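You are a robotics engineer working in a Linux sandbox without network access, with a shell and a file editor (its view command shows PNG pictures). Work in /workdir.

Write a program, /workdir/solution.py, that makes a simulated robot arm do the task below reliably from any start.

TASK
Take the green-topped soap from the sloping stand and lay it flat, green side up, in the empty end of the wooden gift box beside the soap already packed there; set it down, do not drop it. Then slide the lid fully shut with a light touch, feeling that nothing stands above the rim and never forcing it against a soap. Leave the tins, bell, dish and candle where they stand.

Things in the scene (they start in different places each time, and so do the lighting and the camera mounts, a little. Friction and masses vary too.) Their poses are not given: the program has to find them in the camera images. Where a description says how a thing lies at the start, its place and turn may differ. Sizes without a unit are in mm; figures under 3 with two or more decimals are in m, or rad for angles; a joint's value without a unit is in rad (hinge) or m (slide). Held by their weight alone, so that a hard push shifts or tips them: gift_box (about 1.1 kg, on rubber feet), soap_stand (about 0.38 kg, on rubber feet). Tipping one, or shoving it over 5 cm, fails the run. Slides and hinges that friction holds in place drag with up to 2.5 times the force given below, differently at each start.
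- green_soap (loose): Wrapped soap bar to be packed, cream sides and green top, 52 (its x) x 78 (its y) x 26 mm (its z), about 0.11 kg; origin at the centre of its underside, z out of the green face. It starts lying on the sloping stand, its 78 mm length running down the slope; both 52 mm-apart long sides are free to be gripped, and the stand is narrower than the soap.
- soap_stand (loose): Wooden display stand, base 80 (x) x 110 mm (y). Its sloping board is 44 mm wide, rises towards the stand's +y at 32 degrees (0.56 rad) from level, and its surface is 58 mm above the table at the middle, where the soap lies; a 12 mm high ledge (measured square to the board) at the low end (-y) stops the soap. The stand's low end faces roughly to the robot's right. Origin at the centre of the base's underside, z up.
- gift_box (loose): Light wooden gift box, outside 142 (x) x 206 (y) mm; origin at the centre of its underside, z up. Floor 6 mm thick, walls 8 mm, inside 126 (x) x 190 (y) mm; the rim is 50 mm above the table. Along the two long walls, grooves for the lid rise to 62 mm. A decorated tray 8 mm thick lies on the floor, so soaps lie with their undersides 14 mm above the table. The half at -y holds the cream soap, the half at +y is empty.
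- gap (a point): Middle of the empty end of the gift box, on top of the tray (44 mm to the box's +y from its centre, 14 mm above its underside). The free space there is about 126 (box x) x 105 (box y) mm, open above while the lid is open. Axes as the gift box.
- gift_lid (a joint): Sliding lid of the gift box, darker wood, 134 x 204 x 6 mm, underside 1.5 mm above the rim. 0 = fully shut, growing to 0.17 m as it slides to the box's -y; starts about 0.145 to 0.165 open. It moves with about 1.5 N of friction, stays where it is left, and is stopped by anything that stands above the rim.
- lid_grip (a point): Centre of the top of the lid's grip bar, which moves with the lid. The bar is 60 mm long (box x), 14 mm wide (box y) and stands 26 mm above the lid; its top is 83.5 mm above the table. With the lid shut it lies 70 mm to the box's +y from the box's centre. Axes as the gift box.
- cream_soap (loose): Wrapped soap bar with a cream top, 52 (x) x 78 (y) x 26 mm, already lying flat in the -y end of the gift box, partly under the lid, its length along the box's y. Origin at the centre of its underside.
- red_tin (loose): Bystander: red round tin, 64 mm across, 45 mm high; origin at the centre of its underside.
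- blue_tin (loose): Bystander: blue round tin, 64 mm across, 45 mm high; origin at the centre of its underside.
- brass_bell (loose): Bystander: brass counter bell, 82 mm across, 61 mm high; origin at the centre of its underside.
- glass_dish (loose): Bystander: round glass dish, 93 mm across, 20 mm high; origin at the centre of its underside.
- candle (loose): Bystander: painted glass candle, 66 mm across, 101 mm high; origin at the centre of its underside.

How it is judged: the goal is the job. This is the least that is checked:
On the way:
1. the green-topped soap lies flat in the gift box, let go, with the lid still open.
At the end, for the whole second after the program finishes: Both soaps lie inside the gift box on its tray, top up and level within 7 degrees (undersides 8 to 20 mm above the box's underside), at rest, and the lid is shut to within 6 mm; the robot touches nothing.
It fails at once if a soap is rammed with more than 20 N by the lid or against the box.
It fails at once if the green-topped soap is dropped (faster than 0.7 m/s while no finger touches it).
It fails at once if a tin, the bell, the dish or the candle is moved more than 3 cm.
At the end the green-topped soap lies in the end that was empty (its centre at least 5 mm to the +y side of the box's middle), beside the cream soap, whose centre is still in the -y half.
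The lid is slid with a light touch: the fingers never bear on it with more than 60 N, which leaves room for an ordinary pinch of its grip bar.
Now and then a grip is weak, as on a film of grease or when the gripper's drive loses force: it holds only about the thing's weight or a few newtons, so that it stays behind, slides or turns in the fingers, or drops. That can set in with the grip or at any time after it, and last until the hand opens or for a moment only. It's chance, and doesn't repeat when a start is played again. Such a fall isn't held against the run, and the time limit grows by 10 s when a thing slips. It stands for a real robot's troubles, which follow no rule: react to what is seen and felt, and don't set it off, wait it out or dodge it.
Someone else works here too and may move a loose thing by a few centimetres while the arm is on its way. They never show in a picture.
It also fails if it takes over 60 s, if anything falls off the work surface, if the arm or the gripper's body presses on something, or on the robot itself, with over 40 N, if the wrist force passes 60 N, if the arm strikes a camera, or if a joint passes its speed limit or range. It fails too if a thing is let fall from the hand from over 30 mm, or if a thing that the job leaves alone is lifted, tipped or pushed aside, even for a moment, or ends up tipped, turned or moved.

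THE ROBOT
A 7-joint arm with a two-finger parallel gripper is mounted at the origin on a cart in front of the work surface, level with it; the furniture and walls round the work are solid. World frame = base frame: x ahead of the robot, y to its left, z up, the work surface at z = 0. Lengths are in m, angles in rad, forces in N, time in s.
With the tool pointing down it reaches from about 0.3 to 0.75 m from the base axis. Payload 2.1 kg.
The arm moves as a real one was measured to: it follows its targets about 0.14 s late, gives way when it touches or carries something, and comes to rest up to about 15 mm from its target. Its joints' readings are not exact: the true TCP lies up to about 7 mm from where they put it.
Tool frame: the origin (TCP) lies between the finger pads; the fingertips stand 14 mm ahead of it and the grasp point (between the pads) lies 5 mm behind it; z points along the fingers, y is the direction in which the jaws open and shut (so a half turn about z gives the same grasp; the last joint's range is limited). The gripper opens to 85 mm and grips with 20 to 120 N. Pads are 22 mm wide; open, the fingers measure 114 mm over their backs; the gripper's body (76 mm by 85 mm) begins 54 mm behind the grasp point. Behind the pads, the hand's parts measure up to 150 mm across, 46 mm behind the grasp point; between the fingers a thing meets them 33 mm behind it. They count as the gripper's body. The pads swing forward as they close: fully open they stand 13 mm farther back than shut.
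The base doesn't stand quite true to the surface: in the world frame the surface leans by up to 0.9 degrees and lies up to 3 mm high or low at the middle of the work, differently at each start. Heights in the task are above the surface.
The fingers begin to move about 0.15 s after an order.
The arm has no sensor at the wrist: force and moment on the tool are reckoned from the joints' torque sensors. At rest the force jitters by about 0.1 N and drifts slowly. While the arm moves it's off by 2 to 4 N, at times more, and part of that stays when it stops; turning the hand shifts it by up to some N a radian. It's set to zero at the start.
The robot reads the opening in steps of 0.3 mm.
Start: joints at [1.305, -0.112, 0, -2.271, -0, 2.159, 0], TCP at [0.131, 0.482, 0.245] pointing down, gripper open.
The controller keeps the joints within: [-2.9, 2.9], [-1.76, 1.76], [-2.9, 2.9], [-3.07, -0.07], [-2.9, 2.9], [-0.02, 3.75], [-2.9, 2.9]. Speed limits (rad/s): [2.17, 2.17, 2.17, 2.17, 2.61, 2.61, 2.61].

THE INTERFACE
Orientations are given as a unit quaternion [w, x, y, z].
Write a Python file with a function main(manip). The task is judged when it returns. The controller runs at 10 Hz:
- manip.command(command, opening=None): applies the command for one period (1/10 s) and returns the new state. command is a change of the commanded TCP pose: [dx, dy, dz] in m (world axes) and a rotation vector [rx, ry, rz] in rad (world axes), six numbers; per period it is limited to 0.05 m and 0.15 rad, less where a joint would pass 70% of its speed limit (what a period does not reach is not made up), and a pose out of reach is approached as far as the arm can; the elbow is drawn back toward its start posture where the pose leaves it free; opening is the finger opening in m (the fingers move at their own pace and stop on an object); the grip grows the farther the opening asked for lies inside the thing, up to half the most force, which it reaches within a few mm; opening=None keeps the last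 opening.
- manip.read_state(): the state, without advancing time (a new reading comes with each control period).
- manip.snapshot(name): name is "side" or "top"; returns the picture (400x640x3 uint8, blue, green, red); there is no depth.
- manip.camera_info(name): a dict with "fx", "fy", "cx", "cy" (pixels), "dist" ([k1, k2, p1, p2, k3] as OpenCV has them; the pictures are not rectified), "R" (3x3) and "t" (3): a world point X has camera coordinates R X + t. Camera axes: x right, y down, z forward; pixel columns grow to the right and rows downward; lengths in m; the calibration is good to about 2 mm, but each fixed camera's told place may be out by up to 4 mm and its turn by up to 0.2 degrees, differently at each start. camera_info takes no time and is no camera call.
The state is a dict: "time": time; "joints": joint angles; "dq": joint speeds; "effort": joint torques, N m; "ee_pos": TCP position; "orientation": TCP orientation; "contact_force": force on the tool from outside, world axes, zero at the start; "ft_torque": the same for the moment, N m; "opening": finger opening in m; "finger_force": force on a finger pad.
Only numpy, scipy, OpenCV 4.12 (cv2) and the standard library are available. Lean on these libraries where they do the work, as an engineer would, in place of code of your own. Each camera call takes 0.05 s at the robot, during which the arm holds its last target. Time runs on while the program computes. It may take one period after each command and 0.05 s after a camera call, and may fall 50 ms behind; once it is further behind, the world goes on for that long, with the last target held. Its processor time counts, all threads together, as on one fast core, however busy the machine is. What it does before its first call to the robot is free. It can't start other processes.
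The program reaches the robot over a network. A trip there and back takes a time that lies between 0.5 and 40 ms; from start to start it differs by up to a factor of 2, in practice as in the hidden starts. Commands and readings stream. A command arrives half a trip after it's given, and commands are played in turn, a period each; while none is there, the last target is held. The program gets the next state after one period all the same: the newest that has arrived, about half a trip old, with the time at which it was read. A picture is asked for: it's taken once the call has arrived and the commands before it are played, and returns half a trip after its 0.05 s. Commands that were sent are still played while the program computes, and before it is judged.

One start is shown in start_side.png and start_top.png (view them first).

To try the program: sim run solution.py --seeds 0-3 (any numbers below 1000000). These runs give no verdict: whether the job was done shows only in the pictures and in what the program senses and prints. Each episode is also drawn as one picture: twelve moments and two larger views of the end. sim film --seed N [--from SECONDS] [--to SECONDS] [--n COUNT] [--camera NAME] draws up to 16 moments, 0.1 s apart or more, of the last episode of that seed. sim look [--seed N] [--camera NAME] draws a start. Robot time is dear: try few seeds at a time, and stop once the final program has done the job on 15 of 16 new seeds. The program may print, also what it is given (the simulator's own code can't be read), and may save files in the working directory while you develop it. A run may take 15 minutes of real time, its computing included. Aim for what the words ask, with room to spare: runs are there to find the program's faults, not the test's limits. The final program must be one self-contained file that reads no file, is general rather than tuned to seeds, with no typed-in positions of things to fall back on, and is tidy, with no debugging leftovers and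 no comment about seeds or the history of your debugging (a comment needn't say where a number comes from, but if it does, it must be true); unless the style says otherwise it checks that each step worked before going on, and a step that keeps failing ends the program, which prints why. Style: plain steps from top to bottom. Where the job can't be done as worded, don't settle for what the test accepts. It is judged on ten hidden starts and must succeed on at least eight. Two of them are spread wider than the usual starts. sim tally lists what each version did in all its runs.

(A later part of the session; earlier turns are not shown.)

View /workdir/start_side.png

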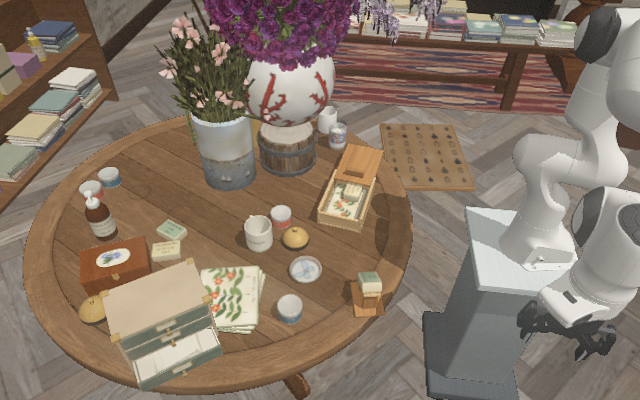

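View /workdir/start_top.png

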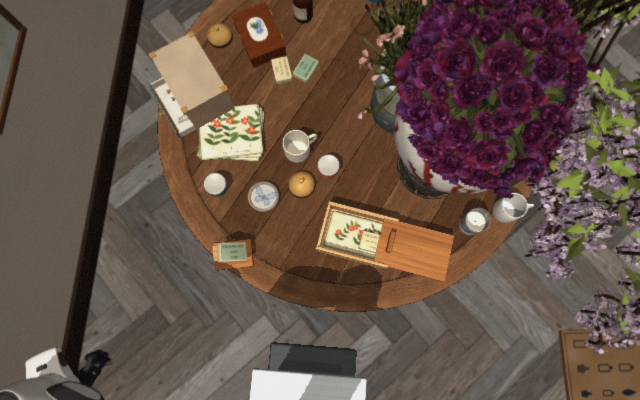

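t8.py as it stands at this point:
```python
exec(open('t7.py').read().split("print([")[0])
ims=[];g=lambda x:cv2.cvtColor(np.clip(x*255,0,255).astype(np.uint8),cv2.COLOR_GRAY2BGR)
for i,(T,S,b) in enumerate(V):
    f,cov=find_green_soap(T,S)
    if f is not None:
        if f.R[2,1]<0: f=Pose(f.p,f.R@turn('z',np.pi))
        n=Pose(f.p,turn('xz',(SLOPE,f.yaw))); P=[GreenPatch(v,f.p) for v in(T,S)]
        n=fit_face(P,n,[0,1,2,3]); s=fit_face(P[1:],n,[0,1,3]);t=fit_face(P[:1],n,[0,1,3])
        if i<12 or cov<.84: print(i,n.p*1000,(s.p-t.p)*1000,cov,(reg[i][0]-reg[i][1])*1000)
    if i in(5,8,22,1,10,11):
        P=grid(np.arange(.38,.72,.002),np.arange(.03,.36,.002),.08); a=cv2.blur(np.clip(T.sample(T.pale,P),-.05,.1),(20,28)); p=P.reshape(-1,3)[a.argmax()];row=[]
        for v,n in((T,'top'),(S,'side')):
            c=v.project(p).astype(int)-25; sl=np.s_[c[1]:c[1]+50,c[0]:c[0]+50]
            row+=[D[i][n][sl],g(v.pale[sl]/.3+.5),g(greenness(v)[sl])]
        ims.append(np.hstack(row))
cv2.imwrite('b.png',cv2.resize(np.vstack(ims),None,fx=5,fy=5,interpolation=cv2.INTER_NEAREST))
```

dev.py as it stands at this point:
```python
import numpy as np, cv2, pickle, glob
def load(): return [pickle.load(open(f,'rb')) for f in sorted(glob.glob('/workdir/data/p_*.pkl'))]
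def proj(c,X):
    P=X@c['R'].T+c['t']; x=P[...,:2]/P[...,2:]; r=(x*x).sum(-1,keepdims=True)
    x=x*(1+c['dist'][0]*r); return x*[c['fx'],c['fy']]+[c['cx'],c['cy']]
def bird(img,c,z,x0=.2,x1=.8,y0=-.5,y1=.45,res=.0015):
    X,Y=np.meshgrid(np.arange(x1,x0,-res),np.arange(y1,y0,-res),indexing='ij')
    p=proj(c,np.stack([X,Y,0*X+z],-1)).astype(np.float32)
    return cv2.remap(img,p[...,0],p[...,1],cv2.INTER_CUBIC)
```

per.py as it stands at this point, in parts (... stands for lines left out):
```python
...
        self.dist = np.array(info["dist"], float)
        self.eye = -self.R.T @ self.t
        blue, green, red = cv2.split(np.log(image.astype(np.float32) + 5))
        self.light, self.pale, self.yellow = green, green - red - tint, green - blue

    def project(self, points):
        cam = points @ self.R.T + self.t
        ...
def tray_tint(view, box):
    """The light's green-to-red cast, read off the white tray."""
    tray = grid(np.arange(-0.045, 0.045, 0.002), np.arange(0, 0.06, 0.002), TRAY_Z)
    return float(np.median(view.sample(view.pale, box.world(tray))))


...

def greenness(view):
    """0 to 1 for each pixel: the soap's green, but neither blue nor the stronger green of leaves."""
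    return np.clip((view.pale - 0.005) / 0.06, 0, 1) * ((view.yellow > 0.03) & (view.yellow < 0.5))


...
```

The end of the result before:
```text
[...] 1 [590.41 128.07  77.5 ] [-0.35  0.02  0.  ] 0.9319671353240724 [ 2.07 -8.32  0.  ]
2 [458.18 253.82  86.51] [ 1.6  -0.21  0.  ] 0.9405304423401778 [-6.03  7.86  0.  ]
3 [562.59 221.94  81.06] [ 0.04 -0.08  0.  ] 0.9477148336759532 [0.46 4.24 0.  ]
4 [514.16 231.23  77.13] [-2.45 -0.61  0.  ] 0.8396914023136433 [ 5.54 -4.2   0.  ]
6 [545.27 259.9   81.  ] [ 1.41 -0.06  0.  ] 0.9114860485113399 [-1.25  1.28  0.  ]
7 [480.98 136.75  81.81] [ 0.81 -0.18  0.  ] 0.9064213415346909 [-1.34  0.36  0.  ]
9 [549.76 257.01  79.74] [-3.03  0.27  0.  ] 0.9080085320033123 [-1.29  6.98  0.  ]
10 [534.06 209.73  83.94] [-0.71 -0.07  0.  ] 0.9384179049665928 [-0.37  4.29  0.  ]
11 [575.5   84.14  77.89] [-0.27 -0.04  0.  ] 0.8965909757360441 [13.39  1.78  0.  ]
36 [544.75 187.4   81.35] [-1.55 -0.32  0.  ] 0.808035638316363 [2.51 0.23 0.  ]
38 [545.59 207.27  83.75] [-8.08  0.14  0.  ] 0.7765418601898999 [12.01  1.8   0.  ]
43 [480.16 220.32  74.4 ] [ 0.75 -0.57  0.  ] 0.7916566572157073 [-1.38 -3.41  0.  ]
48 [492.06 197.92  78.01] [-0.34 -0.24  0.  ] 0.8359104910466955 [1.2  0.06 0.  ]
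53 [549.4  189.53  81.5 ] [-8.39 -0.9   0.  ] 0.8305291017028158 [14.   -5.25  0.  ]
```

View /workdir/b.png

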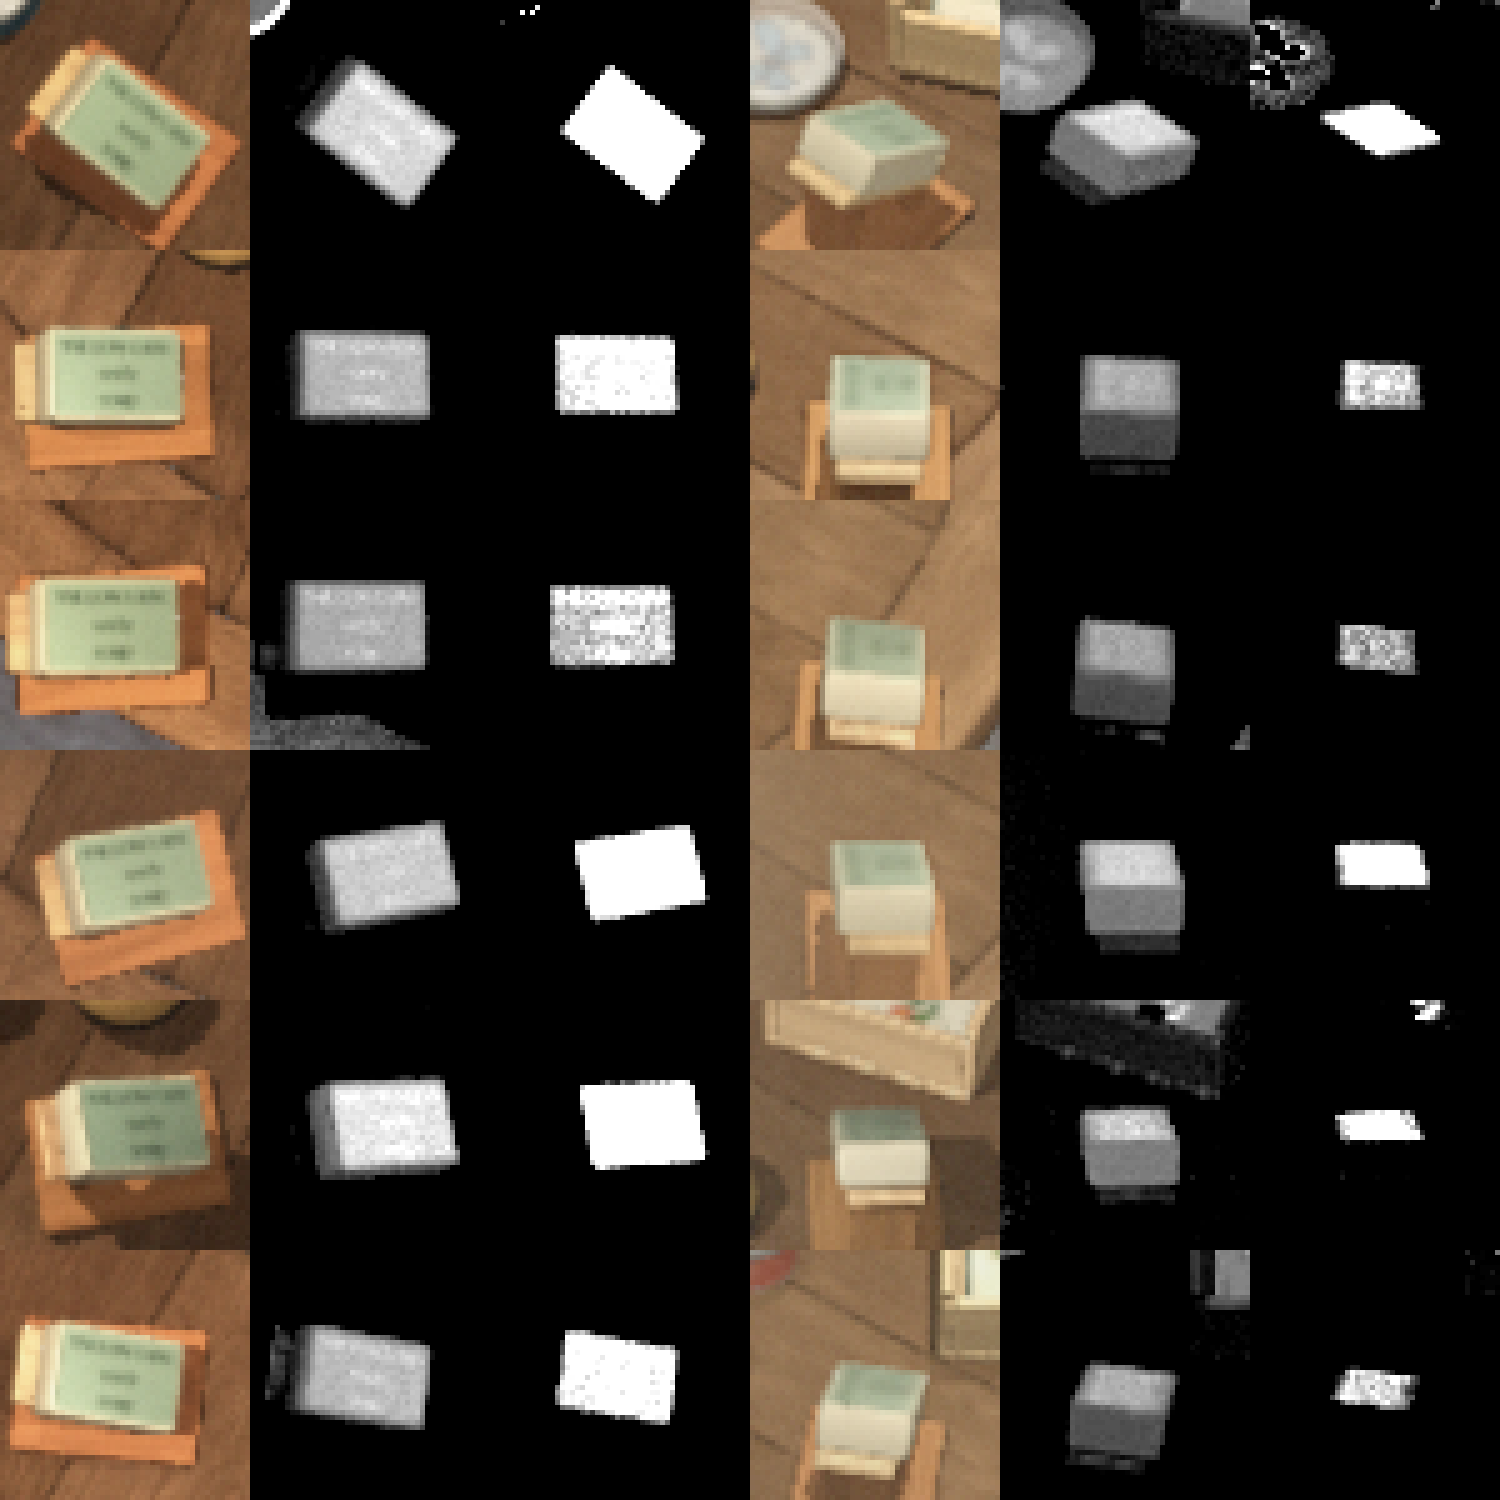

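```bash
cd /workdir; python3 - <<'E'
s=open('per.py').read()
s=s.replace("green - red - tint, green - blue","green - red - tint, green - blue\n        self.burnt = (image[..., 2] > 248).astype(np.float32)")
s=s.replace("""    return float(np.median(view.sample(view.pale, box.world(tray))))""","""    pale, burnt = (view.sample(channel, box.world(tray)) for channel in (view.pale, view.burnt))
    return float(np.median(pale) - 0.025 * burnt.mean())  # burnt-out white reads too neutral""")
s=s.replace("* ((view.yellow > 0.03) & (view.yellow < 0.5))","* (abs(view.yellow - 0.27) < 0.23) * (1 - view.burnt)")
open('per.py','w').write(s)
E
OMP_NUM_THREADS=1 python3 t8.py | tail -12
cat > exp1.txt <<'E'

import pickle,time
GRIP=np.array([[0,1,0],[1,0,0],[0,0,-1.]])
def rotvec(a,b): return Rotation.from_matrix(a@b.T).as_rotvec()
class Arm:
    def __init__(s,manip):
        s.manip=manip;s.state=manip.read_state();s.aim=s.sent=s.pose;s.trim=np.zeros(6);s.past=[s.aim]*3;s.log=[];s.tag=''
    @property
    def pose(s): return Pose(np.array(s.state['ee_pos']),Rotation.from_quat(s.state['orientation'],scalar_first=True).as_matrix())
    def step(s,aim,opening=None,gain=0):
        due=s.past[-2];now=s.pose
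        s.trim+=gain*np.r_[due.p-now.p,rotvec(due.R,now.R)]
        t=Pose(aim.p+s.trim[:3],Rotation.from_rotvec(s.trim[3:]).as_matrix()@aim.R)
        s.state=s.manip.command(np.r_[t.p-s.sent.p,rotvec(t.R,s.sent.R)],opening)
        s.sent=t;s.aim=aim;s.past=s.past[-4:]+[aim]
        s.log.append(dict(s.state,tag=s.tag,aim=aim.p,sent=t.p,rerr=rotvec(aim.R,s.pose.R)))
    def move(s,goal,speed=.25,opening=None,gain=0):
        a=s.aim;rv=rotvec(goal.R,a.R);n=int(np.ceil(10*max(1.57*np.linalg.norm(goal.p-a.p)/speed,1.57*np.linalg.norm(rv)/1.0,.4)))
        for k in range(1,n+1):
            u=(1-np.cos(np.pi*k/n))/2; s.step(Pose(a.p+u*(goal.p-a.p),Rotation.from_rotvec(u*rv).as_matrix()@a.R),opening,gain)
    def hold(s,n,opening=None,gain=0):
        for _ in range(n): s.step(s.aim,opening,gain)
    def feel(s,d,dist,speed,lim,gain=0):
        f0=np.array(s.state['contact_force'])
        for _ in range(int(dist/speed*10)):
            s.step(s.aim.shifted(d*speed/10),None,gain)
            if (f0-s.state['contact_force'])@d>lim: return True
def main(manip):
    arm=Arm(manip);pics={};Z=np.zeros(3);info={n:manip.camera_info(n) for n in('top','side')}
    def snap(tag):
        pics[tag]=({n:manip.snapshot(n) for n in info},arm.state); return pics[tag][0]
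    try:
        im=snap('start');T,S=[View(im[n],info[n],Z) for n in info]
        bt,_=fit_box(T,search_box(T),.024,.04); bs,ss=fit_box(S,bt,.018,0);dd=bs.p-bt.p; w=np.array([.5,.3,0]);box=bt.shifted(w*dd)
        cal={'top':(w*dd,tray_tint(T,bt)),'side':((w-1)*dd,tray_tint(S,bs))}
        T,S=[View(im[n],info[n],*cal[n]) for n in info];sl=lid_opening(T,box);f,_=find_green_soap(T,S)
        if f.R[2,1]<0: f=Pose(f.p,f.R@turn('z',np.pi))
        f=fit_face([GreenPatch(v,f.p) for v in(T,S)],Pose(f.p,turn('xz',(SLOPE,f.yaw))),[0,1,2,3])
        print(box.p,box.yaw,sl,f.p,f.yaw,dd)
        arm.tag='pre';arm.move(Pose(f.world((0,0,.06)),f.R@GRIP),.35);arm.hold(8);arm.tag='settle';arm.hold(10,gain=.3);snap('pre')
        arm.tag='down';arm.move(Pose(f.world((0,0,-.01)),f.R@GRIP),.08);arm.hold(4);arm.hold(6,gain=.3)
        arm.tag='close';arm.hold(12,.03);snap('grip')
        arm.tag='lift';arm.move(arm.aim.shifted(UP*.045),.1);arm.hold(4);snap('lift')
        arm.tag='carry';arm.move(Pose(box.world((0,.043,.1)),box.R@GRIP));arm.hold(4);arm.hold(8,gain=.3);snap('hover')
        arm.tag='lower';arm.feel(-UP,.085,.025,6);arm.hold(5);snap('down')
        arm.tag='open';arm.hold(8,.066);snap('open')
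        arm.tag='up';arm.move(arm.aim.shifted(UP*.1),.15)
        R=box.R@np.diag([1,-1,-1.])
        arm.tag='tobar';arm.move(Pose(box.world((0,BAR_Y-sl,.125)),R),opening=.05);arm.hold(3);arm.hold(6,gain=.3);snap('overbar')
        arm.tag='bar';arm.move(Pose(box.world((0,BAR_Y-sl,.08)),R),.08);arm.hold(3);arm.hold(4,gain=.3);snap('bar')
        arm.tag='slide';arm.feel(box.R[:,1],sl+.05,.03,8);arm.hold(6);snap('shut')
        arm.tag='off';arm.move(arm.aim.shifted(-box.R[:,1]*.015));arm.move(arm.aim.shifted(UP*.06));arm.move(Pose(np.array([.38,.25,.22]),R));arm.hold(3);snap('end')
    finally:
        pickle.dump(dict(log=arm.log,pics=pics,info=info,cal=cal,box=(box.p,box.R),f=(f.p,f.R)),open('/workdir/data/exp1.pkl','wb'))
E
cat per.py exp1.txt > exp1.py; sim run exp1.py --seeds 0
```

```text
2 [458.19 253.84  86.6 ] [ 1.57 -0.15  0.  ] 0.9392424232342409 [-6.03  7.86  0.  ]
3 [562.61 221.99  81.16] [ 0.01 -0.02  0.  ] 0.9478149045115154 [0.46 4.24 0.  ]
4 [514.16 231.23  77.13] [-2.45 -0.61  0.  ] 0.8396914023136433 [ 5.54 -4.2   0.  ]
6 [545.27 259.9   81.  ] [ 1.41 -0.06  0.  ] 0.9114860485113399 [-1.25  1.28  0.  ]
7 [481.02 136.77  81.74] [ 0.91 -0.14  0.  ] 0.9267914733331184 [-1.34  0.36  0.  ]
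9 [549.82 257.03  79.84] [-3.01  0.32  0.  ] 0.9025716891044364 [-1.29  6.98  0.  ]
10 [534.05 209.75  83.99] [-0.68 -0.02  0.  ] 0.9359857106661554 [-0.37  4.29  0.  ]
11 [575.5   84.14  77.89] [-0.27 -0.04  0.  ] 0.8964345031727758 [13.39  1.78  0.  ]
36 [544.75 187.4   81.35] [-1.55 -0.32  0.  ] 0.808035638316363 [2.51 0.23 0.  ]
38 [545.59 207.27  83.75] [-8.08  0.14  0.  ] 0.7765418601898999 [12.01  1.8   0.  ]
43 [480.23 220.32  74.49] [ 0.87 -0.49  0.  ] 0.7815252471258984 [-1.38 -3.41  0.  ]
53 [549.39 189.49  81.56] [-8.42 -0.86  0.  ] 0.8301414795460359 [14.   -5.25  0.  ]
seed 0: ran (37.78 s, 0.26 s of it while the program computed)
  peaks (forces smoothed over 0.04 s; joint_speed as a share of its limit): {'wrist_N': 9.22, 'joint_speed': 0.71}
  printed:
    [ 0.54781523 -0.18347662  0.        ] -0.2481385195493053 0.1615 [0.45818942 0.25383968 0.08659942] 0.30240995991502845 [-0.00602866  0.00786452  0.        ]
seed 0 drawn, picture: /workdir/pics/film_13_0.png
1 run
```

View /workdir/pics/film_13_0.png

```bash
cd /workdir; cat > show.py <<'E'
import pickle,sys,numpy as np,cv2
np.set_printoptions(precision=1,suppress=True,linewidth=200,floatmode='fixed',sign=' ')
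d=pickle.load(open('data/exp1.pkl','rb'))
for l in d['log']: print(f"{l['time']:.1f} {l['tag']:6s}",l['ee_pos']*1000,'e',(l['aim']-l['ee_pos'])*1000,'tr',(l['sent']-l['aim'])*1000,'r',np.degrees(l['rerr']),'F',l['contact_force'],f"{l['opening']*1000:.1f} {l['finger_force']:.0f}")
from dev import proj
ims=[]
for k,(im,st) in d['pics'].items():
    if k=='start':continue
    c=[]
    for n in im:
        p=proj(d['info'][n],st['ee_pos'] if k!='end' else d['box'][0]).astype(int)-60
        c.append(cv2.resize(im[n][p[1]:p[1]+120,p[0]:p[0]+120],None,fx=3.2,fy=3.2,interpolation=cv2.INTER_CUBIC))
    a=np.vstack(c);cv2.putText(a,k,(5,20),0,.7,(0,0,255),2);ims.append(a)
cv2.imwrite('a.png',np.vstack([np.hstack(ims[:5]),np.hstack(ims[5:10])]))
E
python3 show.py > log.txt; head -175 log.txt | awk 'NR>25 || NR%3==0'
```

```bash
cd /workdir; sleep 3; tail -n +176 log.txt | head -165
```

View /workdir/a.png

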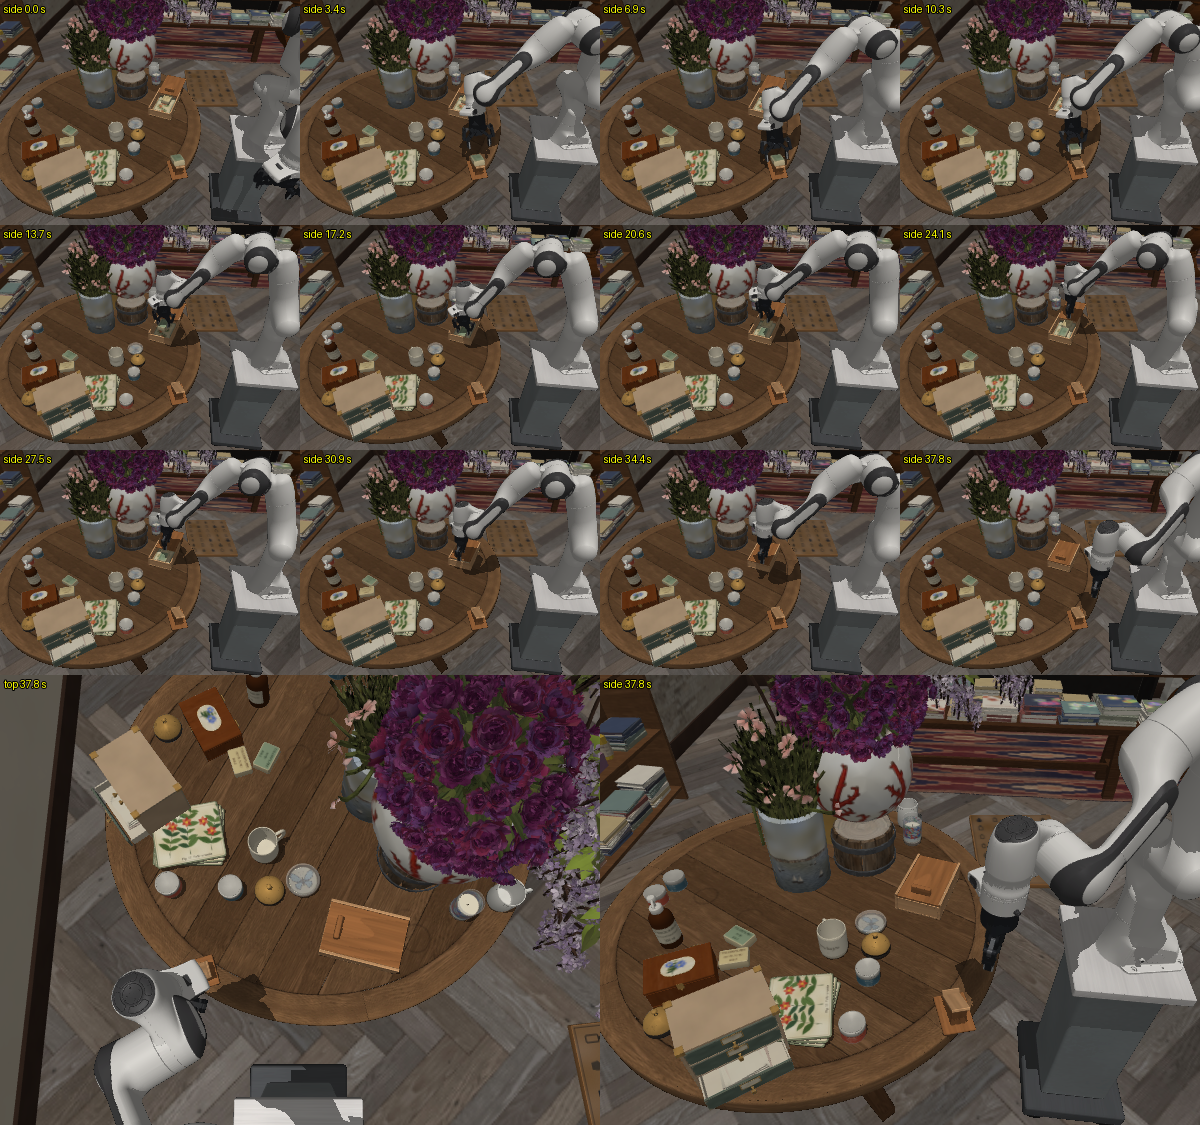

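```text
0.7 pre    [ 133.7  480.3  243.0] e [ 15.8 -12.3  -3.9] tr [ 0.0  0.0  0.0] r [ 1.8 -0.0  1.6] F [-1.5  1.4 -0.5] 85.4 0
1.0 pre    [ 173.6  462.1  226.6] e [ 27.0 -33.4  -3.7] tr [ 0.0  0.0  0.0] r [ 4.5  0.5  3.1] F [-2.1  1.6  0.1] 85.4 0
1.3 pre    [ 241.5  411.8  207.1] e [ 31.6 -38.8  -7.5] tr [ 0.0  0.0  0.0] r [ 5.7  0.3  4.2] F [-2.7  2.3  0.0] 85.4 0
1.6 pre    [ 313.3  345.8  185.7] e [ 38.1 -33.0 -11.1] tr [ 0.0  0.0  0.0] r [ 5.6 -0.4  4.6] F [-1.7  0.3  1.6] 85.4 0
1.9 pre    [ 369.0  286.6  170.4] e [ 49.4 -25.3 -17.2] tr [ 0.0  0.0  0.0] r [ 3.5 -0.5  5.0] F [-3.0  0.4  2.3] 85.4 0
2.2 pre    [ 418.5  247.8  156.2] e [ 40.9 -18.0 -16.1] tr [ 0.0  0.0  0.0] r [ 1.9 -0.1  3.7] F [-5.6 -0.4  2.5] 85.4 0
2.5 pre    [ 451.1  225.5  142.3] e [16.6 -2.1 -4.9] tr [ 0.0  0.0  0.0] r [ 2.0  0.1  1.7] F [-3.5 -1.4  3.1] 85.4 0
2.8 pre    [ 453.5  228.8  138.0] e [14.1 -5.4 -0.5] tr [ 0.0  0.0  0.0] r [ 1.9 -0.2  1.1] F [-4.2 -1.3  3.5] 85.4 0
3.0 pre    [ 453.6  230.2  137.4] e [14.1 -6.8  0.0] tr [ 0.0  0.0  0.0] r [ 1.6 -0.4  1.1] F [-3.6 -1.2  3.2] 85.4 0
3.1 pre    [ 453.8  230.4  137.1] e [13.9 -7.0  0.3] tr [ 0.0  0.0  0.0] r [ 1.4 -0.5  1.1] F [-2.9 -1.1  3.1] 85.4 0
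3.2 pre    [ 453.9  230.8  136.9] e [13.8 -7.4  0.5] tr [ 0.0  0.0  0.0] r [ 1.3 -0.5  1.2] F [-3.1 -1.6  3.4] 85.4 0
3.3 settle [ 454.0  231.2  136.8] e [13.7 -7.8  0.6] tr [ 4.1 -2.2  0.1] r [ 1.1 -0.6  1.2] F [-3.8 -1.3  3.6] 85.4 0
3.4 settle [ 455.5  231.0  137.4] e [12.2 -7.5  0.0] tr [ 8.2 -4.6  0.3] r [ 0.9 -0.5  1.2] F [-4.9 -0.9  3.0] 85.4 0
3.5 settle [ 458.8  229.2  138.8] e [ 8.9 -5.8 -1.3] tr [11.9 -6.8  0.4] r [ 0.6 -0.1  1.1] F [-5.5  0.5  3.2] 85.4 0
3.6 settle [ 462.9  226.6  140.5] e [ 4.8 -3.1 -3.1] tr [14.6 -8.6 -0.1] r [ 0.3  0.4  1.0] F [-4.9 -1.3  1.9] 85.4 0
3.7 settle [ 466.3  223.9  141.7] e [ 1.4 -0.5 -4.3] tr [16.0 -9.5 -1.0] r [-0.0  0.6  0.8] F [-4.6 -0.5  2.4] 85.4 0
3.8 settle [ 468.7  222.1  141.9] e [-1.0  1.3 -4.4] tr [16.4 -9.7 -2.3] r [-0.3  0.7  0.7] F [-4.2 -1.3  3.5] 85.4 0
3.9 settle [ 470.1  221.6  140.9] e [-2.4  1.8 -3.5] tr [16.1 -9.3 -3.6] r [-0.5  0.6  0.5] F [-4.9 -0.5  3.6] 85.4 0
4.0 settle [ 470.7  222.2  139.2] e [-3.0  1.2 -1.8] tr [15.4 -8.7 -4.6] r [-0.5  0.4  0.3] F [-5.2  0.2  4.2] 85.4 0
4.1 settle [ 470.6  223.2  137.3] e [-2.9  0.2  0.2] tr [14.5 -8.4 -5.2] r [-0.5  0.3  0.1] F [-4.0 -0.8  4.1] 85.4 0
4.2 settle [ 469.8  224.2  135.6] e [-2.1 -0.8  1.8] tr [13.6 -8.3 -5.1] r [-0.4  0.1 -0.3] F [-3.4 -0.2  3.9] 85.4 0
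4.5 down   [ 468.7  224.7  134.5] e [-1.1 -0.8  2.2] tr [13.6 -8.3 -5.1] r [-0.3 -0.0 -0.7] F [-3.8 -1.3  3.1] 85.4 0
4.6 down   [ 468.5  224.9  134.4] e [-1.3  0.3  0.1] tr [13.6 -8.3 -5.1] r [-0.3 -0.0 -0.8] F [-4.0 -1.4  3.2] 85.4 0
4.7 down   [ 467.8  226.0  134.2] e [-1.4  1.3 -3.2] tr [13.6 -8.3 -5.1] r [-0.4 -0.1 -0.8] F [-4.2 -1.2  3.6] 85.4 0
4.8 down   [ 466.6  227.5  133.1] e [-1.0  2.6 -6.8] tr [13.6 -8.3 -5.1] r [-0.5 -0.3 -1.0] F [-4.5 -1.4  3.5] 85.4 0
4.9 down   [ 465.1  229.3  130.4] e [-0.5  4.2 -9.8] tr [13.6 -8.3 -5.1] r [-0.5 -0.5 -1.2] F [-4.1 -0.9  3.9] 85.4 0
5.0 down   [ 463.9  231.3  125.8] e [ -0.5   5.9 -11.5] tr [13.6 -8.3 -5.1] r [-0.3 -0.6 -1.3] F [-4.5 -1.4  4.1] 85.4 0
5.1 down   [ 462.6  233.8  119.8] e [ -0.5   7.3 -12.1] tr [13.6 -8.3 -5.1] r [ 0.1 -0.7 -1.6] F [-4.3 -1.4  4.3] 85.4 0
5.2 down   [ 461.1  236.6  112.8] e [ -0.2   8.6 -11.6] tr [13.6 -8.3 -5.1] r [ 0.5 -0.8 -1.8] F [-5.0 -2.3  5.5] 85.4 0
5.3 down   [ 459.5  239.8  105.6] e [  0.3   9.1 -10.7] tr [13.6 -8.3 -5.1] r [ 0.9 -0.9 -1.9] F [-3.8 -1.0  4.0] 85.4 0
5.4 down   [ 457.9  243.5   98.7] e [ 0.8  8.7 -9.4] tr [13.6 -8.3 -5.1] r [ 1.1 -1.0 -1.9] F [-3.6 -0.9  4.2] 85.4 0
5.5 down   [ 456.5  247.2   92.3] e [ 1.3  7.9 -7.7] tr [13.6 -8.3 -5.1] r [ 1.2 -1.1 -1.8] F [-3.8 -1.6  3.7] 85.4 0
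5.6 down   [ 455.1  250.2   86.6] e [ 2.0  7.0 -5.6] tr [13.6 -8.3 -5.1] r [ 1.2 -1.1 -1.8] F [-4.9 -1.2  3.9] 85.4 0
5.7 down   [ 454.1  252.5   82.0] e [ 2.7  6.0 -3.1] tr [13.6 -8.3 -5.1] r [ 1.3 -1.2 -1.9] F [-4.4 -2.0  3.4] 85.4 0
5.8 down   [ 453.3  253.9   78.6] e [ 3.3  5.0 -0.4] tr [13.6 -8.3 -5.1] r [ 1.3 -1.2 -1.9] F [-3.9 -0.6  3.6] 85.4 0
5.9 down   [ 452.8  254.8   76.6] e [ 3.8  4.1  1.5] tr [13.6 -8.3 -5.1] r [ 1.3 -1.2 -1.9] F [-3.5 -0.8  3.6] 85.4 0
6.0 down   [ 452.9  255.2   76.0] e [ 3.7  3.7  2.1] tr [13.6 -8.3 -5.1] r [ 1.3 -1.2 -1.8] F [-3.8 -1.0  3.9] 85.4 0
6.1 down   [ 453.3  255.4   76.2] e [ 3.3  3.5  1.9] tr [13.6 -8.3 -5.1] r [ 1.1 -1.2 -1.8] F [-3.9 -0.6  3.0] 85.4 0
6.2 down   [ 453.7  255.5   76.5] e [ 2.9  3.4  1.7] tr [13.6 -8.3 -5.1] r [ 1.0 -1.2 -1.7] F [-3.8 -0.9  3.2] 85.4 0
6.3 down   [ 454.1  255.7   76.6] e [ 2.5  3.2  1.5] tr [14.4 -7.3 -4.6] r [ 0.9 -1.2 -1.6] F [-3.9 -0.8  2.9] 85.4 0
6.4 down   [ 455.2  256.0   76.8] e [ 1.4  3.0  1.4] tr [15.2 -6.3 -4.2] r [ 0.9 -1.0 -1.5] F [-3.8 -1.2  3.3] 85.4 0
6.5 down   [ 456.9  257.1   77.3] e [-0.3  1.8  0.9] tr [15.6 -5.4 -3.8] r [ 0.7 -0.7 -1.1] F [-4.8 -1.1  3.9] 85.4 0
6.6 down   [ 458.6  258.8   77.9] e [-2.0  0.1  0.3] tr [15.6 -4.9 -3.5] r [ 0.4 -0.4 -0.7] F [-4.9 -0.9  3.6] 85.4 0
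6.7 down   [ 460.2  260.2   78.5] e [-3.5 -1.3 -0.4] tr [14.9 -4.9 -3.4] r [ 0.1 -0.1 -0.3] F [-4.6 -0.3  3.0] 85.4 0
6.8 down   [ 461.1  261.2   78.8] e [-4.4 -2.3 -0.7] tr [13.9 -5.3 -3.5] r [-0.1  0.0 -0.1] F [-5.5 -0.7  3.1] 85.4 0
6.9 close  [ 461.1  261.4   78.5] e [-4.5 -2.5 -0.4] tr [13.9 -5.3 -3.5] r [-0.2  0.1  0.1] F [-5.4 -0.2  3.2] 85.4 0
7.0 close  [ 460.7  261.1   78.0] e [-4.1 -2.2  0.1] tr [13.9 -5.3 -3.5] r [-0.2  0.1  0.1] F [-5.4 -0.3  3.1] 84.1 0
7.1 close  [ 460.5  261.0   77.7] e [-3.9 -2.1  0.4] tr [13.9 -5.3 -3.5] r [-0.3  0.1  0.2] F [-5.4 -0.4  3.2] 71.0 0
7.2 close  [ 460.5  261.2   77.8] e [-3.9 -2.3  0.4] tr [13.9 -5.3 -3.5] r [-0.3  0.1  0.2] F [-5.1 -0.2  3.3] 56.5 0
7.3 close  [ 461.4  261.0   78.5] e [-4.8 -2.1 -0.4] tr [13.9 -5.3 -3.5] r [-0.4  0.2  0.3] F [-4.4 -0.3  2.0] 51.1 63
7.4 close  [ 460.6  261.4   78.2] e [-3.9 -2.5 -0.0] tr [13.9 -5.3 -3.5] r [-0.5  0.1  0.3] F [-4.0 -1.5  3.0] 51.1 63
7.5 close  [ 460.7  261.4   78.2] e [-4.1 -2.5 -0.1] tr [13.9 -5.3 -3.5] r [-0.5  0.2  0.3] F [-3.7 -1.4  2.8] 51.1 63
7.6 close  [ 460.7  261.4   78.2] e [-4.1 -2.5 -0.1] tr [13.9 -5.3 -3.5] r [-0.5  0.2  0.4] F [-3.7 -1.5  3.2] 51.1 63
7.7 close  [ 460.8  261.4   78.3] e [-4.2 -2.4 -0.1] tr [13.9 -5.3 -3.5] r [-0.6  0.2  0.4] F [-3.4 -1.3  3.1] 51.1 63
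7.8 close  [ 460.8  261.4   78.3] e [-4.2 -2.4 -0.2] tr [13.9 -5.3 -3.5] r [-0.6  0.2  0.5] F [-3.4 -1.2  3.1] 51.1 63
7.9 close  [ 460.9  261.4   78.3] e [-4.3 -2.5 -0.2] tr [13.9 -5.3 -3.5] r [-0.7  0.2  0.5] F [-3.3 -1.4  3.4] 51.1 63
8.0 close  [ 460.9  261.3   78.3] e [-4.3 -2.4 -0.2] tr [13.9 -5.3 -3.5] r [-0.7  0.2  0.5] F [-3.4 -1.6  3.4] 51.1 63
8.3 lift   [ 461.0  261.4   78.4] e [-4.4 -2.5  1.4] tr [13.9 -5.3 -3.5] r [-0.8  0.2  0.6] F [-3.4 -1.3  3.4] 51.1 63
8.4 lift   [ 461.0  261.5   78.5] e [-4.4 -2.6  6.3] tr [13.9 -5.3 -3.5] r [-0.8  0.2  0.6] F [-3.3 -1.7  3.4] 51.1 63
8.5 lift   [ 461.1  261.5   78.6] e [-4.5 -2.6 13.5] tr [13.9 -5.3 -3.5] r [-0.8  0.2  0.6] F [-3.3 -1.4  3.0] 51.1 63
8.6 lift   [ 461.3  261.8   79.2] e [-4.7 -2.9 21.4] tr [13.9 -5.3 -3.5] r [-0.9  0.2  0.6] F [-3.6 -0.7  1.9] 51.1 63
8.7 lift   [ 462.4  262.6   82.3] e [-5.8 -3.7 27.0] tr [13.9 -5.3 -3.5] r [-1.0  0.5  0.6] F [-5.2 -0.8  1.0] 51.1 63
8.8 lift   [ 464.4  263.6   88.7] e [-7.8 -4.7 27.9] tr [13.9 -5.3 -3.5] r [-1.2  1.0  0.5] F [-3.9 -1.1  0.8] 51.1 63
8.9 lift   [ 465.7  264.3   97.2] e [-9.1 -5.4 24.3] tr [13.9 -5.3 -3.5] r [-1.3  1.2  0.5] F [-4.3 -0.6  1.7] 51.1 63
9.0 lift   [ 466.8  265.0  105.8] e [-10.2  -6.1  17.3] tr [13.9 -5.3 -3.5] r [-1.4  1.4  0.5] F [-4.8 -1.9  2.1] 51.1 63
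9.1 lift   [ 467.7  265.4  112.2] e [-11.1  -6.5  10.9] tr [13.9 -5.3 -3.5] r [-1.6  1.5  0.5] F [-5.3 -2.1  2.4] 51.1 63
9.2 lift   [ 468.2  265.5  115.1] e [-11.6  -6.6   8.0] tr [13.9 -5.3 -3.5] r [-1.6  1.6  0.5] F [-4.4 -0.8  2.2] 51.1 63
9.3 lift   [ 468.1  265.4  115.3] e [-11.5  -6.5   7.8] tr [13.9 -5.3 -3.5] r [-1.6  1.6  0.5] F [-4.4 -0.8  2.9] 51.1 63
9.4 lift   [ 467.6  265.2  114.9] e [-10.9  -6.3   8.3] tr [13.9 -5.3 -3.5] r [-1.6  1.5  0.5] F [-3.4 -0.5  2.2] 51.1 63
9.6 carry  [ 466.9  265.0  114.4] e [-9.9 -7.5  8.6] tr [13.9 -5.3 -3.5] r [-1.7  1.5  0.4] F [-3.7 -1.1  2.1] 51.1 63
9.7 carry  [ 467.0  264.5  114.4] e [ -9.1 -11.0   8.4] tr [13.9 -5.3 -3.5] r [-2.0  1.5  0.1] F [-3.8 -1.1  2.2] 51.1 63
9.8 carry  [ 467.5  262.7  114.0] e [ -7.8 -15.9   8.4] tr [13.9 -5.3 -3.5] r [-2.3  1.4 -0.3] F [-3.6 -0.4  3.2] 51.1 63
9.9 carry  [ 468.5  258.8  113.3] e [ -6.5 -21.2   8.6] tr [13.9 -5.3 -3.5] r [-2.7  1.3 -0.8] F [-4.4 -0.3  3.4] 51.1 63
10.0 carry  [ 470.1  252.4  112.3] e [ -5.1 -26.4   8.9] tr [13.9 -5.3 -3.5] r [-3.1  1.1 -1.2] F [-5.0  1.3  2.4] 51.1 63
10.1 carry  [ 472.6  242.8  111.3] e [ -4.1 -30.8   9.1] tr [13.9 -5.3 -3.5] r [-3.5  0.9 -1.6] F [-3.7  1.0  2.4] 51.1 63
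10.2 carry  [ 475.9  230.1  110.4] e [ -3.3 -34.0   9.1] tr [13.9 -5.3 -3.5] r [-3.8  0.8 -2.0] F [-4.0  1.4  2.6] 51.1 63
10.3 carry  [ 479.5  214.9  109.8] e [ -2.4 -36.7   8.7] tr [13.9 -5.3 -3.5] r [-4.2  0.6 -2.3] F [-4.8  0.5  2.2] 51.1 63
10.4 carry  [ 483.6  197.6  109.2] e [ -1.6 -38.9   8.2] tr [13.9 -5.3 -3.5] r [-4.4  0.5 -2.6] F [-4.2  1.4  1.7] 51.1 63
10.5 carry  [ 488.2  178.6  108.5] e [ -0.9 -40.7   7.7] tr [13.9 -5.3 -3.5] r [-4.6  0.5 -2.8] F [-3.9  0.6  2.2] 51.1 63
10.6 carry  [ 493.1  158.2  107.6] e [ -0.2 -42.2   7.3] tr [13.9 -5.3 -3.5] r [-4.7  0.5 -3.0] F [-2.8 -0.2  1.8] 51.1 63
10.7 carry  [ 498.3  136.5  106.5] e [  0.4 -43.2   7.1] tr [13.9 -5.3 -3.5] r [-4.8  0.5 -3.1] F [-3.3  1.8  1.2] 51.1 63
10.8 carry  [ 503.0  113.8  105.0] e [  1.6 -43.6   7.2] tr [13.9 -5.3 -3.5] r [-4.9  0.5 -3.2] F [-3.2  1.7  1.9] 51.1 63
10.9 carry  [ 507.1   90.4  103.7] e [  3.3 -43.5   7.2] tr [13.9 -5.3 -3.5] r [-4.8  0.4 -3.2] F [-2.8  1.2  0.5] 51.1 63
11.0 carry  [ 510.6   66.7  102.7] e [  5.7 -43.0   6.9] tr [13.9 -5.3 -3.5] r [-4.8  0.4 -3.2] F [-2.7  0.5  1.3] 51.1 63
11.1 carry  [ 513.8   43.5  102.4] e [  8.2 -42.4   5.9] tr [13.9 -5.3 -3.5] r [-4.8  0.5 -3.2] F [-3.2  1.2  0.9] 51.1 63
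11.2 carry  [ 517.5   21.0  103.4] e [ 10.2 -41.8   3.6] tr [13.9 -5.3 -3.5] r [-4.8  0.6 -3.1] F [-3.1  0.5 -0.2] 51.1 63
11.3 carry  [521.3  -0.7 105.3] e [ 11.6 -40.9   0.5] tr [13.9 -5.3 -3.5] r [-4.7  0.7 -2.9] F [-3.2  2.4 -0.0] 51.1 63
11.4 carry  [525.6 -21.6 106.6] e [ 12.3 -39.5  -1.9] tr [13.9 -5.3 -3.5] r [-4.7  0.8 -2.7] F [-2.4  1.0  0.1] 51.1 63
11.5 carry  [530.1 -41.3 106.5] e [ 12.3 -37.6  -2.9] tr [13.9 -5.3 -3.5] r [-4.5  0.9 -2.5] F [-0.9  1.4  0.1] 51.1 63
11.6 carry  [534.5 -59.7 105.4] e [ 11.9 -35.3  -2.7] tr [13.9 -5.3 -3.5] r [-4.3  0.9 -2.3] F [-2.1  1.2  0.3] 51.1 63
11.7 carry  [538.9 -76.4 103.7] e [ 11.1 -32.4  -1.8] tr [13.9 -5.3 -3.5] r [-4.1  0.8 -2.0] F [-1.5  0.0 -0.5] 51.1 63
11.8 carry  [542.9 -91.3 101.9] e [ 10.0 -29.2  -0.7] tr [13.9 -5.3 -3.5] r [-3.9  0.8 -1.7] F [-1.1  0.1 -1.0] 51.1 63
11.9 carry  [ 546.7 -104.1  100.5] e [  8.6 -25.6   0.2] tr [13.9 -5.3 -3.5] r [-3.6  0.7 -1.4] F [-0.7  1.0 -0.9] 51.1 63
12.0 carry  [ 549.8 -114.6   99.4] e [  7.2 -21.8   0.9] tr [13.9 -5.3 -3.5] r [-3.3  0.7 -1.1] F [-1.3  1.0 -1.2] 51.1 63
12.1 carry  [ 552.4 -122.7   98.6] e [  5.7 -17.7   1.5] tr [13.9 -5.3 -3.5] r [-3.0  0.7 -0.7] F [-0.5  0.6 -1.2] 51.1 63
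12.2 carry  [ 554.2 -128.6   98.0] e [  4.2 -13.2   2.0] tr [13.9 -5.3 -3.5] r [-2.6  0.6 -0.4] F [-1.2  1.4 -0.3] 51.1 63
12.3 carry  [ 555.3 -132.4   97.6] e [ 3.1 -9.4  2.4] tr [13.9 -5.3 -3.5] r [-2.3  0.6 -0.1] F [-1.5  1.9 -0.2] 51.1 63
12.4 carry  [ 555.7 -134.3   97.5] e [ 2.6 -7.5  2.5] tr [13.9 -5.3 -3.5] r [-2.1  0.6  0.1] F [-1.1  1.6 -1.2] 51.1 63
12.5 carry  [ 555.8 -134.8   97.5] e [ 2.5 -6.9  2.5] tr [13.9 -5.3 -3.5] r [-2.0  0.6  0.1] F [-0.4  1.4 -0.9] 51.1 63
12.6 carry  [ 555.9 -134.6   97.4] e [ 2.4 -7.2  2.6] tr [13.9 -5.3 -3.5] r [-2.0  0.5  0.1] F [-0.4  1.5 -1.0] 51.1 63
12.7 carry  [ 556.0 -134.3   97.3] e [ 2.4 -7.5  2.7] tr [14.6 -7.4 -2.7] r [-2.0  0.5  0.1] F [-0.3  1.7 -1.0] 51.1 63
12.8 carry  [ 556.1 -135.5   97.6] e [ 2.3 -6.2  2.4] tr [15.3 -9.7 -1.9] r [-1.6  0.4  0.1] F [-0.1  1.3 -1.1] 51.1 63
12.9 carry  [ 556.8 -137.6   98.5] e [ 1.6 -4.2  1.5] tr [ 16.0 -11.5  -1.2] r [-1.1  0.4  0.0] F [-0.5  0.3 -1.3] 51.1 63
13.0 carry  [ 557.6 -139.6   99.5] e [ 0.8 -2.2  0.5] tr [ 16.5 -12.8  -0.7] r [-0.5  0.4  0.0] F [-0.2  0.5 -1.5] 51.1 63
13.1 carry  [ 558.6 -141.1  100.3] e [-0.2 -0.6 -0.3] tr [ 16.7 -13.4  -0.6] r [-0.1  0.4  0.0] F [-0.6  0.7 -1.5] 51.1 63
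13.2 carry  [ 559.3 -142.2  100.7] e [-0.9  0.4 -0.7] tr [ 16.7 -13.6  -0.7] r [ 0.2  0.4  0.0] F [-1.2  0.5 -1.8] 51.1 63
13.3 carry  [ 559.8 -142.6  100.6] e [-1.5  0.8 -0.6] tr [ 16.4 -13.5  -0.9] r [ 0.3  0.3  0.0] F [-2.2  0.3 -1.4] 51.1 63
13.4 carry  [ 560.1 -142.8  100.2] e [-1.7  1.0 -0.2] tr [ 16.0 -13.3  -1.1] r [ 0.3  0.3 -0.0] F [-2.5  0.9 -1.5] 51.1 63
13.7 lower  [ 560.0 -142.9   99.3] e [-1.6  1.1 -1.8] tr [ 16.0 -13.3  -1.1] r [ 0.3  0.3 -0.0] F [-1.7  0.3 -1.3] 51.1 63
13.8 lower  [ 559.8 -142.9   98.7] e [-1.4  1.1 -3.7] tr [ 16.0 -13.3  -1.1] r [ 0.2  0.2 -0.0] F [-1.3  0.3 -1.0] 51.1 63
13.9 lower  [ 559.2 -142.6   97.3] e [-0.9  0.8 -4.8] tr [ 16.0 -13.3  -1.1] r [ 0.2  0.1 -0.0] F [-1.6  0.6 -0.4] 51.1 63
14.0 lower  [ 558.4 -142.3   95.0] e [ 0.0  0.5 -5.0] tr [ 16.0 -13.3  -1.1] r [ 0.1 -0.2 -0.0] F [-0.7  1.0 -1.0] 51.1 63
14.1 lower  [ 557.5 -142.1   92.4] e [ 0.9  0.3 -4.9] tr [ 16.0 -13.3  -1.1] r [ 0.1 -0.4 -0.0] F [-0.8  0.7 -0.5] 51.1 63
14.2 lower  [ 557.2 -142.1   89.9] e [ 1.1  0.3 -4.9] tr [ 16.0 -13.3  -1.1] r [ 0.1 -0.5  0.0] F [-1.0  0.4 -0.4] 51.1 63
14.3 lower  [ 557.2 -142.2   87.3] e [ 1.2  0.4 -4.8] tr [ 16.0 -13.3  -1.1] r [ 0.1 -0.5  0.0] F [-1.0  0.4 -0.3] 51.1 63
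14.4 lower  [ 557.3 -142.3   84.8] e [ 1.1  0.5 -4.8] tr [ 16.0 -13.3  -1.1] r [ 0.1 -0.5  0.0] F [-0.5 -0.2 -0.2] 51.1 63
14.5 lower  [ 557.3 -142.4   82.3] e [ 1.1  0.6 -4.8] tr [ 16.0 -13.3  -1.1] r [ 0.1 -0.5  0.0] F [-0.7 -0.1 -0.2] 51.1 63
14.6 lower  [ 557.4 -142.4   79.8] e [ 1.0  0.6 -4.8] tr [ 16.0 -13.3  -1.1] r [ 0.1 -0.5  0.0] F [-0.8 -0.4 -1.0] 51.1 63
14.7 lower  [ 557.4 -142.4   77.4] e [ 1.0  0.6 -4.9] tr [ 16.0 -13.3  -1.1] r [ 0.1 -0.5  0.0] F [-1.0  0.7 -1.1] 51.1 63
14.8 lower  [ 557.4 -142.5   74.9] e [ 1.0  0.7 -4.9] tr [ 16.0 -13.3  -1.1] r [ 0.1 -0.6  0.0] F [-0.5  0.2 -0.7] 51.1 63
14.9 lower  [ 557.5 -142.5   72.5] e [ 0.9  0.7 -5.0] tr [ 16.0 -13.3  -1.1] r [ 0.1 -0.6  0.0] F [-0.0 -0.2 -0.9] 51.1 63
15.0 lower  [ 557.5 -142.5   70.0] e [ 0.9  0.8 -5.0] tr [ 16.0 -13.3  -1.1] r [ 0.2 -0.6  0.0] F [-0.5  0.6 -0.7] 51.1 63
15.1 lower  [ 557.4 -142.6   67.5] e [ 0.9  0.8 -5.0] tr [ 16.0 -13.3  -1.1] r [ 0.2 -0.6  0.0] F [-1.4  0.3  0.0] 51.1 63
15.2 lower  [ 557.5 -142.6   65.1] e [ 0.9  0.8 -5.1] tr [ 16.0 -13.3  -1.1] r [ 0.2 -0.6  0.0] F [-1.1 -0.2  0.2] 51.1 63
15.3 lower  [ 557.5 -142.6   62.7] e [ 0.9  0.8 -5.2] tr [ 16.0 -13.3  -1.1] r [ 0.2 -0.6  0.0] F [-0.5 -0.3 -0.3] 51.1 63
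15.4 lower  [ 557.4 -142.7   60.2] e [ 1.0  0.9 -5.2] tr [ 16.0 -13.3  -1.1] r [ 0.2 -0.6  0.0] F [-1.3  0.0 -0.9] 51.1 63
15.5 lower  [ 557.4 -142.7   57.7] e [ 1.0  0.9 -5.2] tr [ 16.0 -13.3  -1.1] r [ 0.2 -0.6  0.0] F [-1.5 -0.4 -0.7] 51.1 63
15.6 lower  [ 557.3 -142.7   55.3] e [ 1.0  0.9 -5.3] tr [ 16.0 -13.3  -1.1] r [ 0.2 -0.6  0.0] F [ 0.5 -0.0 -0.3] 51.1 63
15.7 lower  [ 557.3 -142.7   52.8] e [ 1.1  0.9 -5.3] tr [ 16.0 -13.3  -1.1] r [ 0.2 -0.6  0.0] F [ 0.9  1.2 -0.6] 51.1 63
15.8 lower  [ 557.2 -142.7   50.3] e [ 1.2  0.9 -5.3] tr [ 16.0 -13.3  -1.1] r [ 0.2 -0.6  0.0] F [-0.6  0.8 -1.2] 51.1 63
15.9 lower  [ 557.1 -142.7   47.8] e [ 1.3  0.9 -5.3] tr [ 16.0 -13.3  -1.1] r [ 0.2 -0.6  0.0] F [-1.0  1.6 -0.9] 51.1 63
16.0 lower  [ 557.1 -142.8   45.4] e [ 1.3  1.0 -5.4] tr [ 16.0 -13.3  -1.1] r [ 0.2 -0.6  0.0] F [-0.8  1.2 -0.6] 51.1 63
16.1 lower  [ 557.1 -142.8   43.0] e [ 1.3  1.0 -5.5] tr [ 16.0 -13.3  -1.1] r [ 0.3 -0.6  0.0] F [-1.1  1.0 -0.5] 51.1 63
16.2 lower  [ 557.1 -142.8   40.5] e [ 1.3  1.0 -5.5] tr [ 16.0 -13.3  -1.1] r [ 0.3 -0.6  0.0] F [-0.9  0.7 -0.3] 51.1 63
16.3 lower  [ 557.1 -142.8   38.0] e [ 1.3  1.0 -5.5] tr [ 16.0 -13.3  -1.1] r [ 0.3 -0.6  0.0] F [-1.6  0.5  0.2] 51.1 63
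16.4 lower  [ 557.1 -142.9   35.6] e [ 1.3  1.1 -5.6] tr [ 16.0 -13.3  -1.1] r [ 0.3 -0.6  0.0] F [-1.4  0.5 -1.0] 51.1 63
16.5 lower  [ 557.9 -143.2   34.8] e [ 0.5  1.4 -7.3] tr [ 16.0 -13.3  -1.1] r [ 0.3 -0.5  0.0] F [-0.1  0.4  0.3] 51.1 63
16.6 lower  [ 558.3 -143.4   34.6] e [ 0.1  1.6 -9.6] tr [ 16.0 -13.3  -1.1] r [ 0.3 -0.4  0.0] F [-1.6  0.9  3.4] 51.1 63
16.7 lower  [ 558.7 -143.5   34.5] e [ -0.3   1.7 -12.0] tr [ 16.0 -13.3  -1.1] r [ 0.3 -0.3  0.0] F [-2.4  1.3  3.8] 51.1 63
16.8 lower  [ 559.1 -143.6   34.4] e [ -0.7   1.8 -14.4] tr [ 16.0 -13.3  -1.1] r [ 0.3 -0.2  0.0] F [-2.4  1.0  4.6] 51.1 63
16.9 lower  [ 559.5 -143.7   34.3] e [ -1.1   1.9 -14.3] tr [ 16.0 -13.3  -1.1] r [ 0.3 -0.2  0.0] F [-2.1  0.6  6.2] 51.1 64
17.0 lower  [ 559.7 -143.8   34.3] e [ -1.3   2.0 -14.3] tr [ 16.0 -13.3  -1.1] r [ 0.3 -0.1  0.0] F [-2.3  0.3  6.0] 51.1 64
17.1 lower  [ 559.8 -143.8   34.3] e [ -1.4   2.0 -14.3] tr [ 16.0 -13.3  -1.1] r [ 0.3 -0.1  0.0] F [-2.2  0.5  6.4] 51.1 64
17.2 lower  [ 559.7 -143.8   34.3] e [ -1.4   2.0 -14.3] tr [ 16.0 -13.3  -1.1] r [ 0.3 -0.1 -0.0] F [-2.4  0.5  6.5] 51.1 64
17.3 lower  [ 559.7 -143.8   34.3] e [ -1.3   2.0 -14.3] tr [ 16.0 -13.3  -1.1] r [ 0.3 -0.1 -0.0] F [-2.4  0.4  6.7] 51.1 64
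17.6 open   [ 559.8 -143.8   34.3] e [ -1.4   2.0 -14.3] tr [ 16.0 -13.3  -1.1] r [ 0.3 -0.1 -0.0] F [-2.6  0.2  6.6] 51.1 64
17.7 open   [ 559.8 -143.9   34.2] e [ -1.4   2.1 -14.2] tr [ 16.0 -13.3  -1.1] r [ 0.3 -0.1 -0.0] F [-0.4  0.0  0.4] 52.4 2
17.8 open   [ 558.9 -143.6   30.9] e [ -0.5   1.8 -10.9] tr [ 16.0 -13.3  -1.1] r [ 0.4 -0.3  0.0] F [-0.8  1.1  1.0] 65.2 0
17.9 open   [ 559.2 -143.6   29.0] e [-0.8  1.9 -9.0] tr [ 16.0 -13.3  -1.1] r [ 0.4 -0.3  0.0] F [-0.6  1.1  2.3] 66.1 1
18.0 open   [ 559.4 -143.7   28.7] e [-1.0  1.9 -8.7] tr [ 16.0 -13.3  -1.1] r [ 0.4 -0.3  0.0] F [-1.3  1.0  5.3] 66.1 2
18.1 open   [ 559.4 -143.7   28.7] e [-1.1  1.9 -8.7] tr [ 16.0 -13.3  -1.1] r [ 0.4 -0.3  0.0] F [-1.4  1.1  5.1] 66.1 2
18.2 open   [ 559.4 -143.7   28.7] e [-1.0  1.9 -8.7] tr [ 16.0 -13.3  -1.1] r [ 0.4 -0.3  0.0] F [-1.4  1.1  5.2] 66.1 2
18.3 open   [ 559.4 -143.7   28.7] e [-1.0  1.9 -8.7] tr [ 16.0 -13.3  -1.1] r [ 0.4 -0.3  0.0] F [-1.3  1.1  5.2] 66.1 2
18.6 up     [ 559.4 -143.7   28.7] e [-1.0  1.9 -6.7] tr [ 16.0 -13.3  -1.1] r [ 0.4 -0.3  0.0] F [-1.5  0.9  5.4] 66.1 2
18.7 up     [ 559.6 -143.7   28.8] e [-1.2  1.9 -0.9] tr [ 16.0 -13.3  -1.1] r [ 0.4 -0.3  0.0] F [-1.1  1.0  3.0] 66.1 1
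18.8 up     [ 560.0 -143.9   29.1] e [-1.7  2.1  8.1] tr [ 16.0 -13.3  -1.1] r [ 0.4 -0.2  0.0] F [-0.9  0.8 -0.6] 66.1 0
18.9 up     [ 561.7 -144.2   30.2] e [-3.3  2.4 19.0] tr [ 16.0 -13.3  -1.1] r [ 0.5 -0.1  0.0] F [-0.9  0.1 -0.9] 66.1 0
19.0 up     [ 564.5 -144.9   33.9] e [-6.1  3.1 29.0] tr [ 16.0 -13.3  -1.1] r [ 0.6  0.2  0.0] F [ 0.2 -0.7 -2.1] 66.1 0
```

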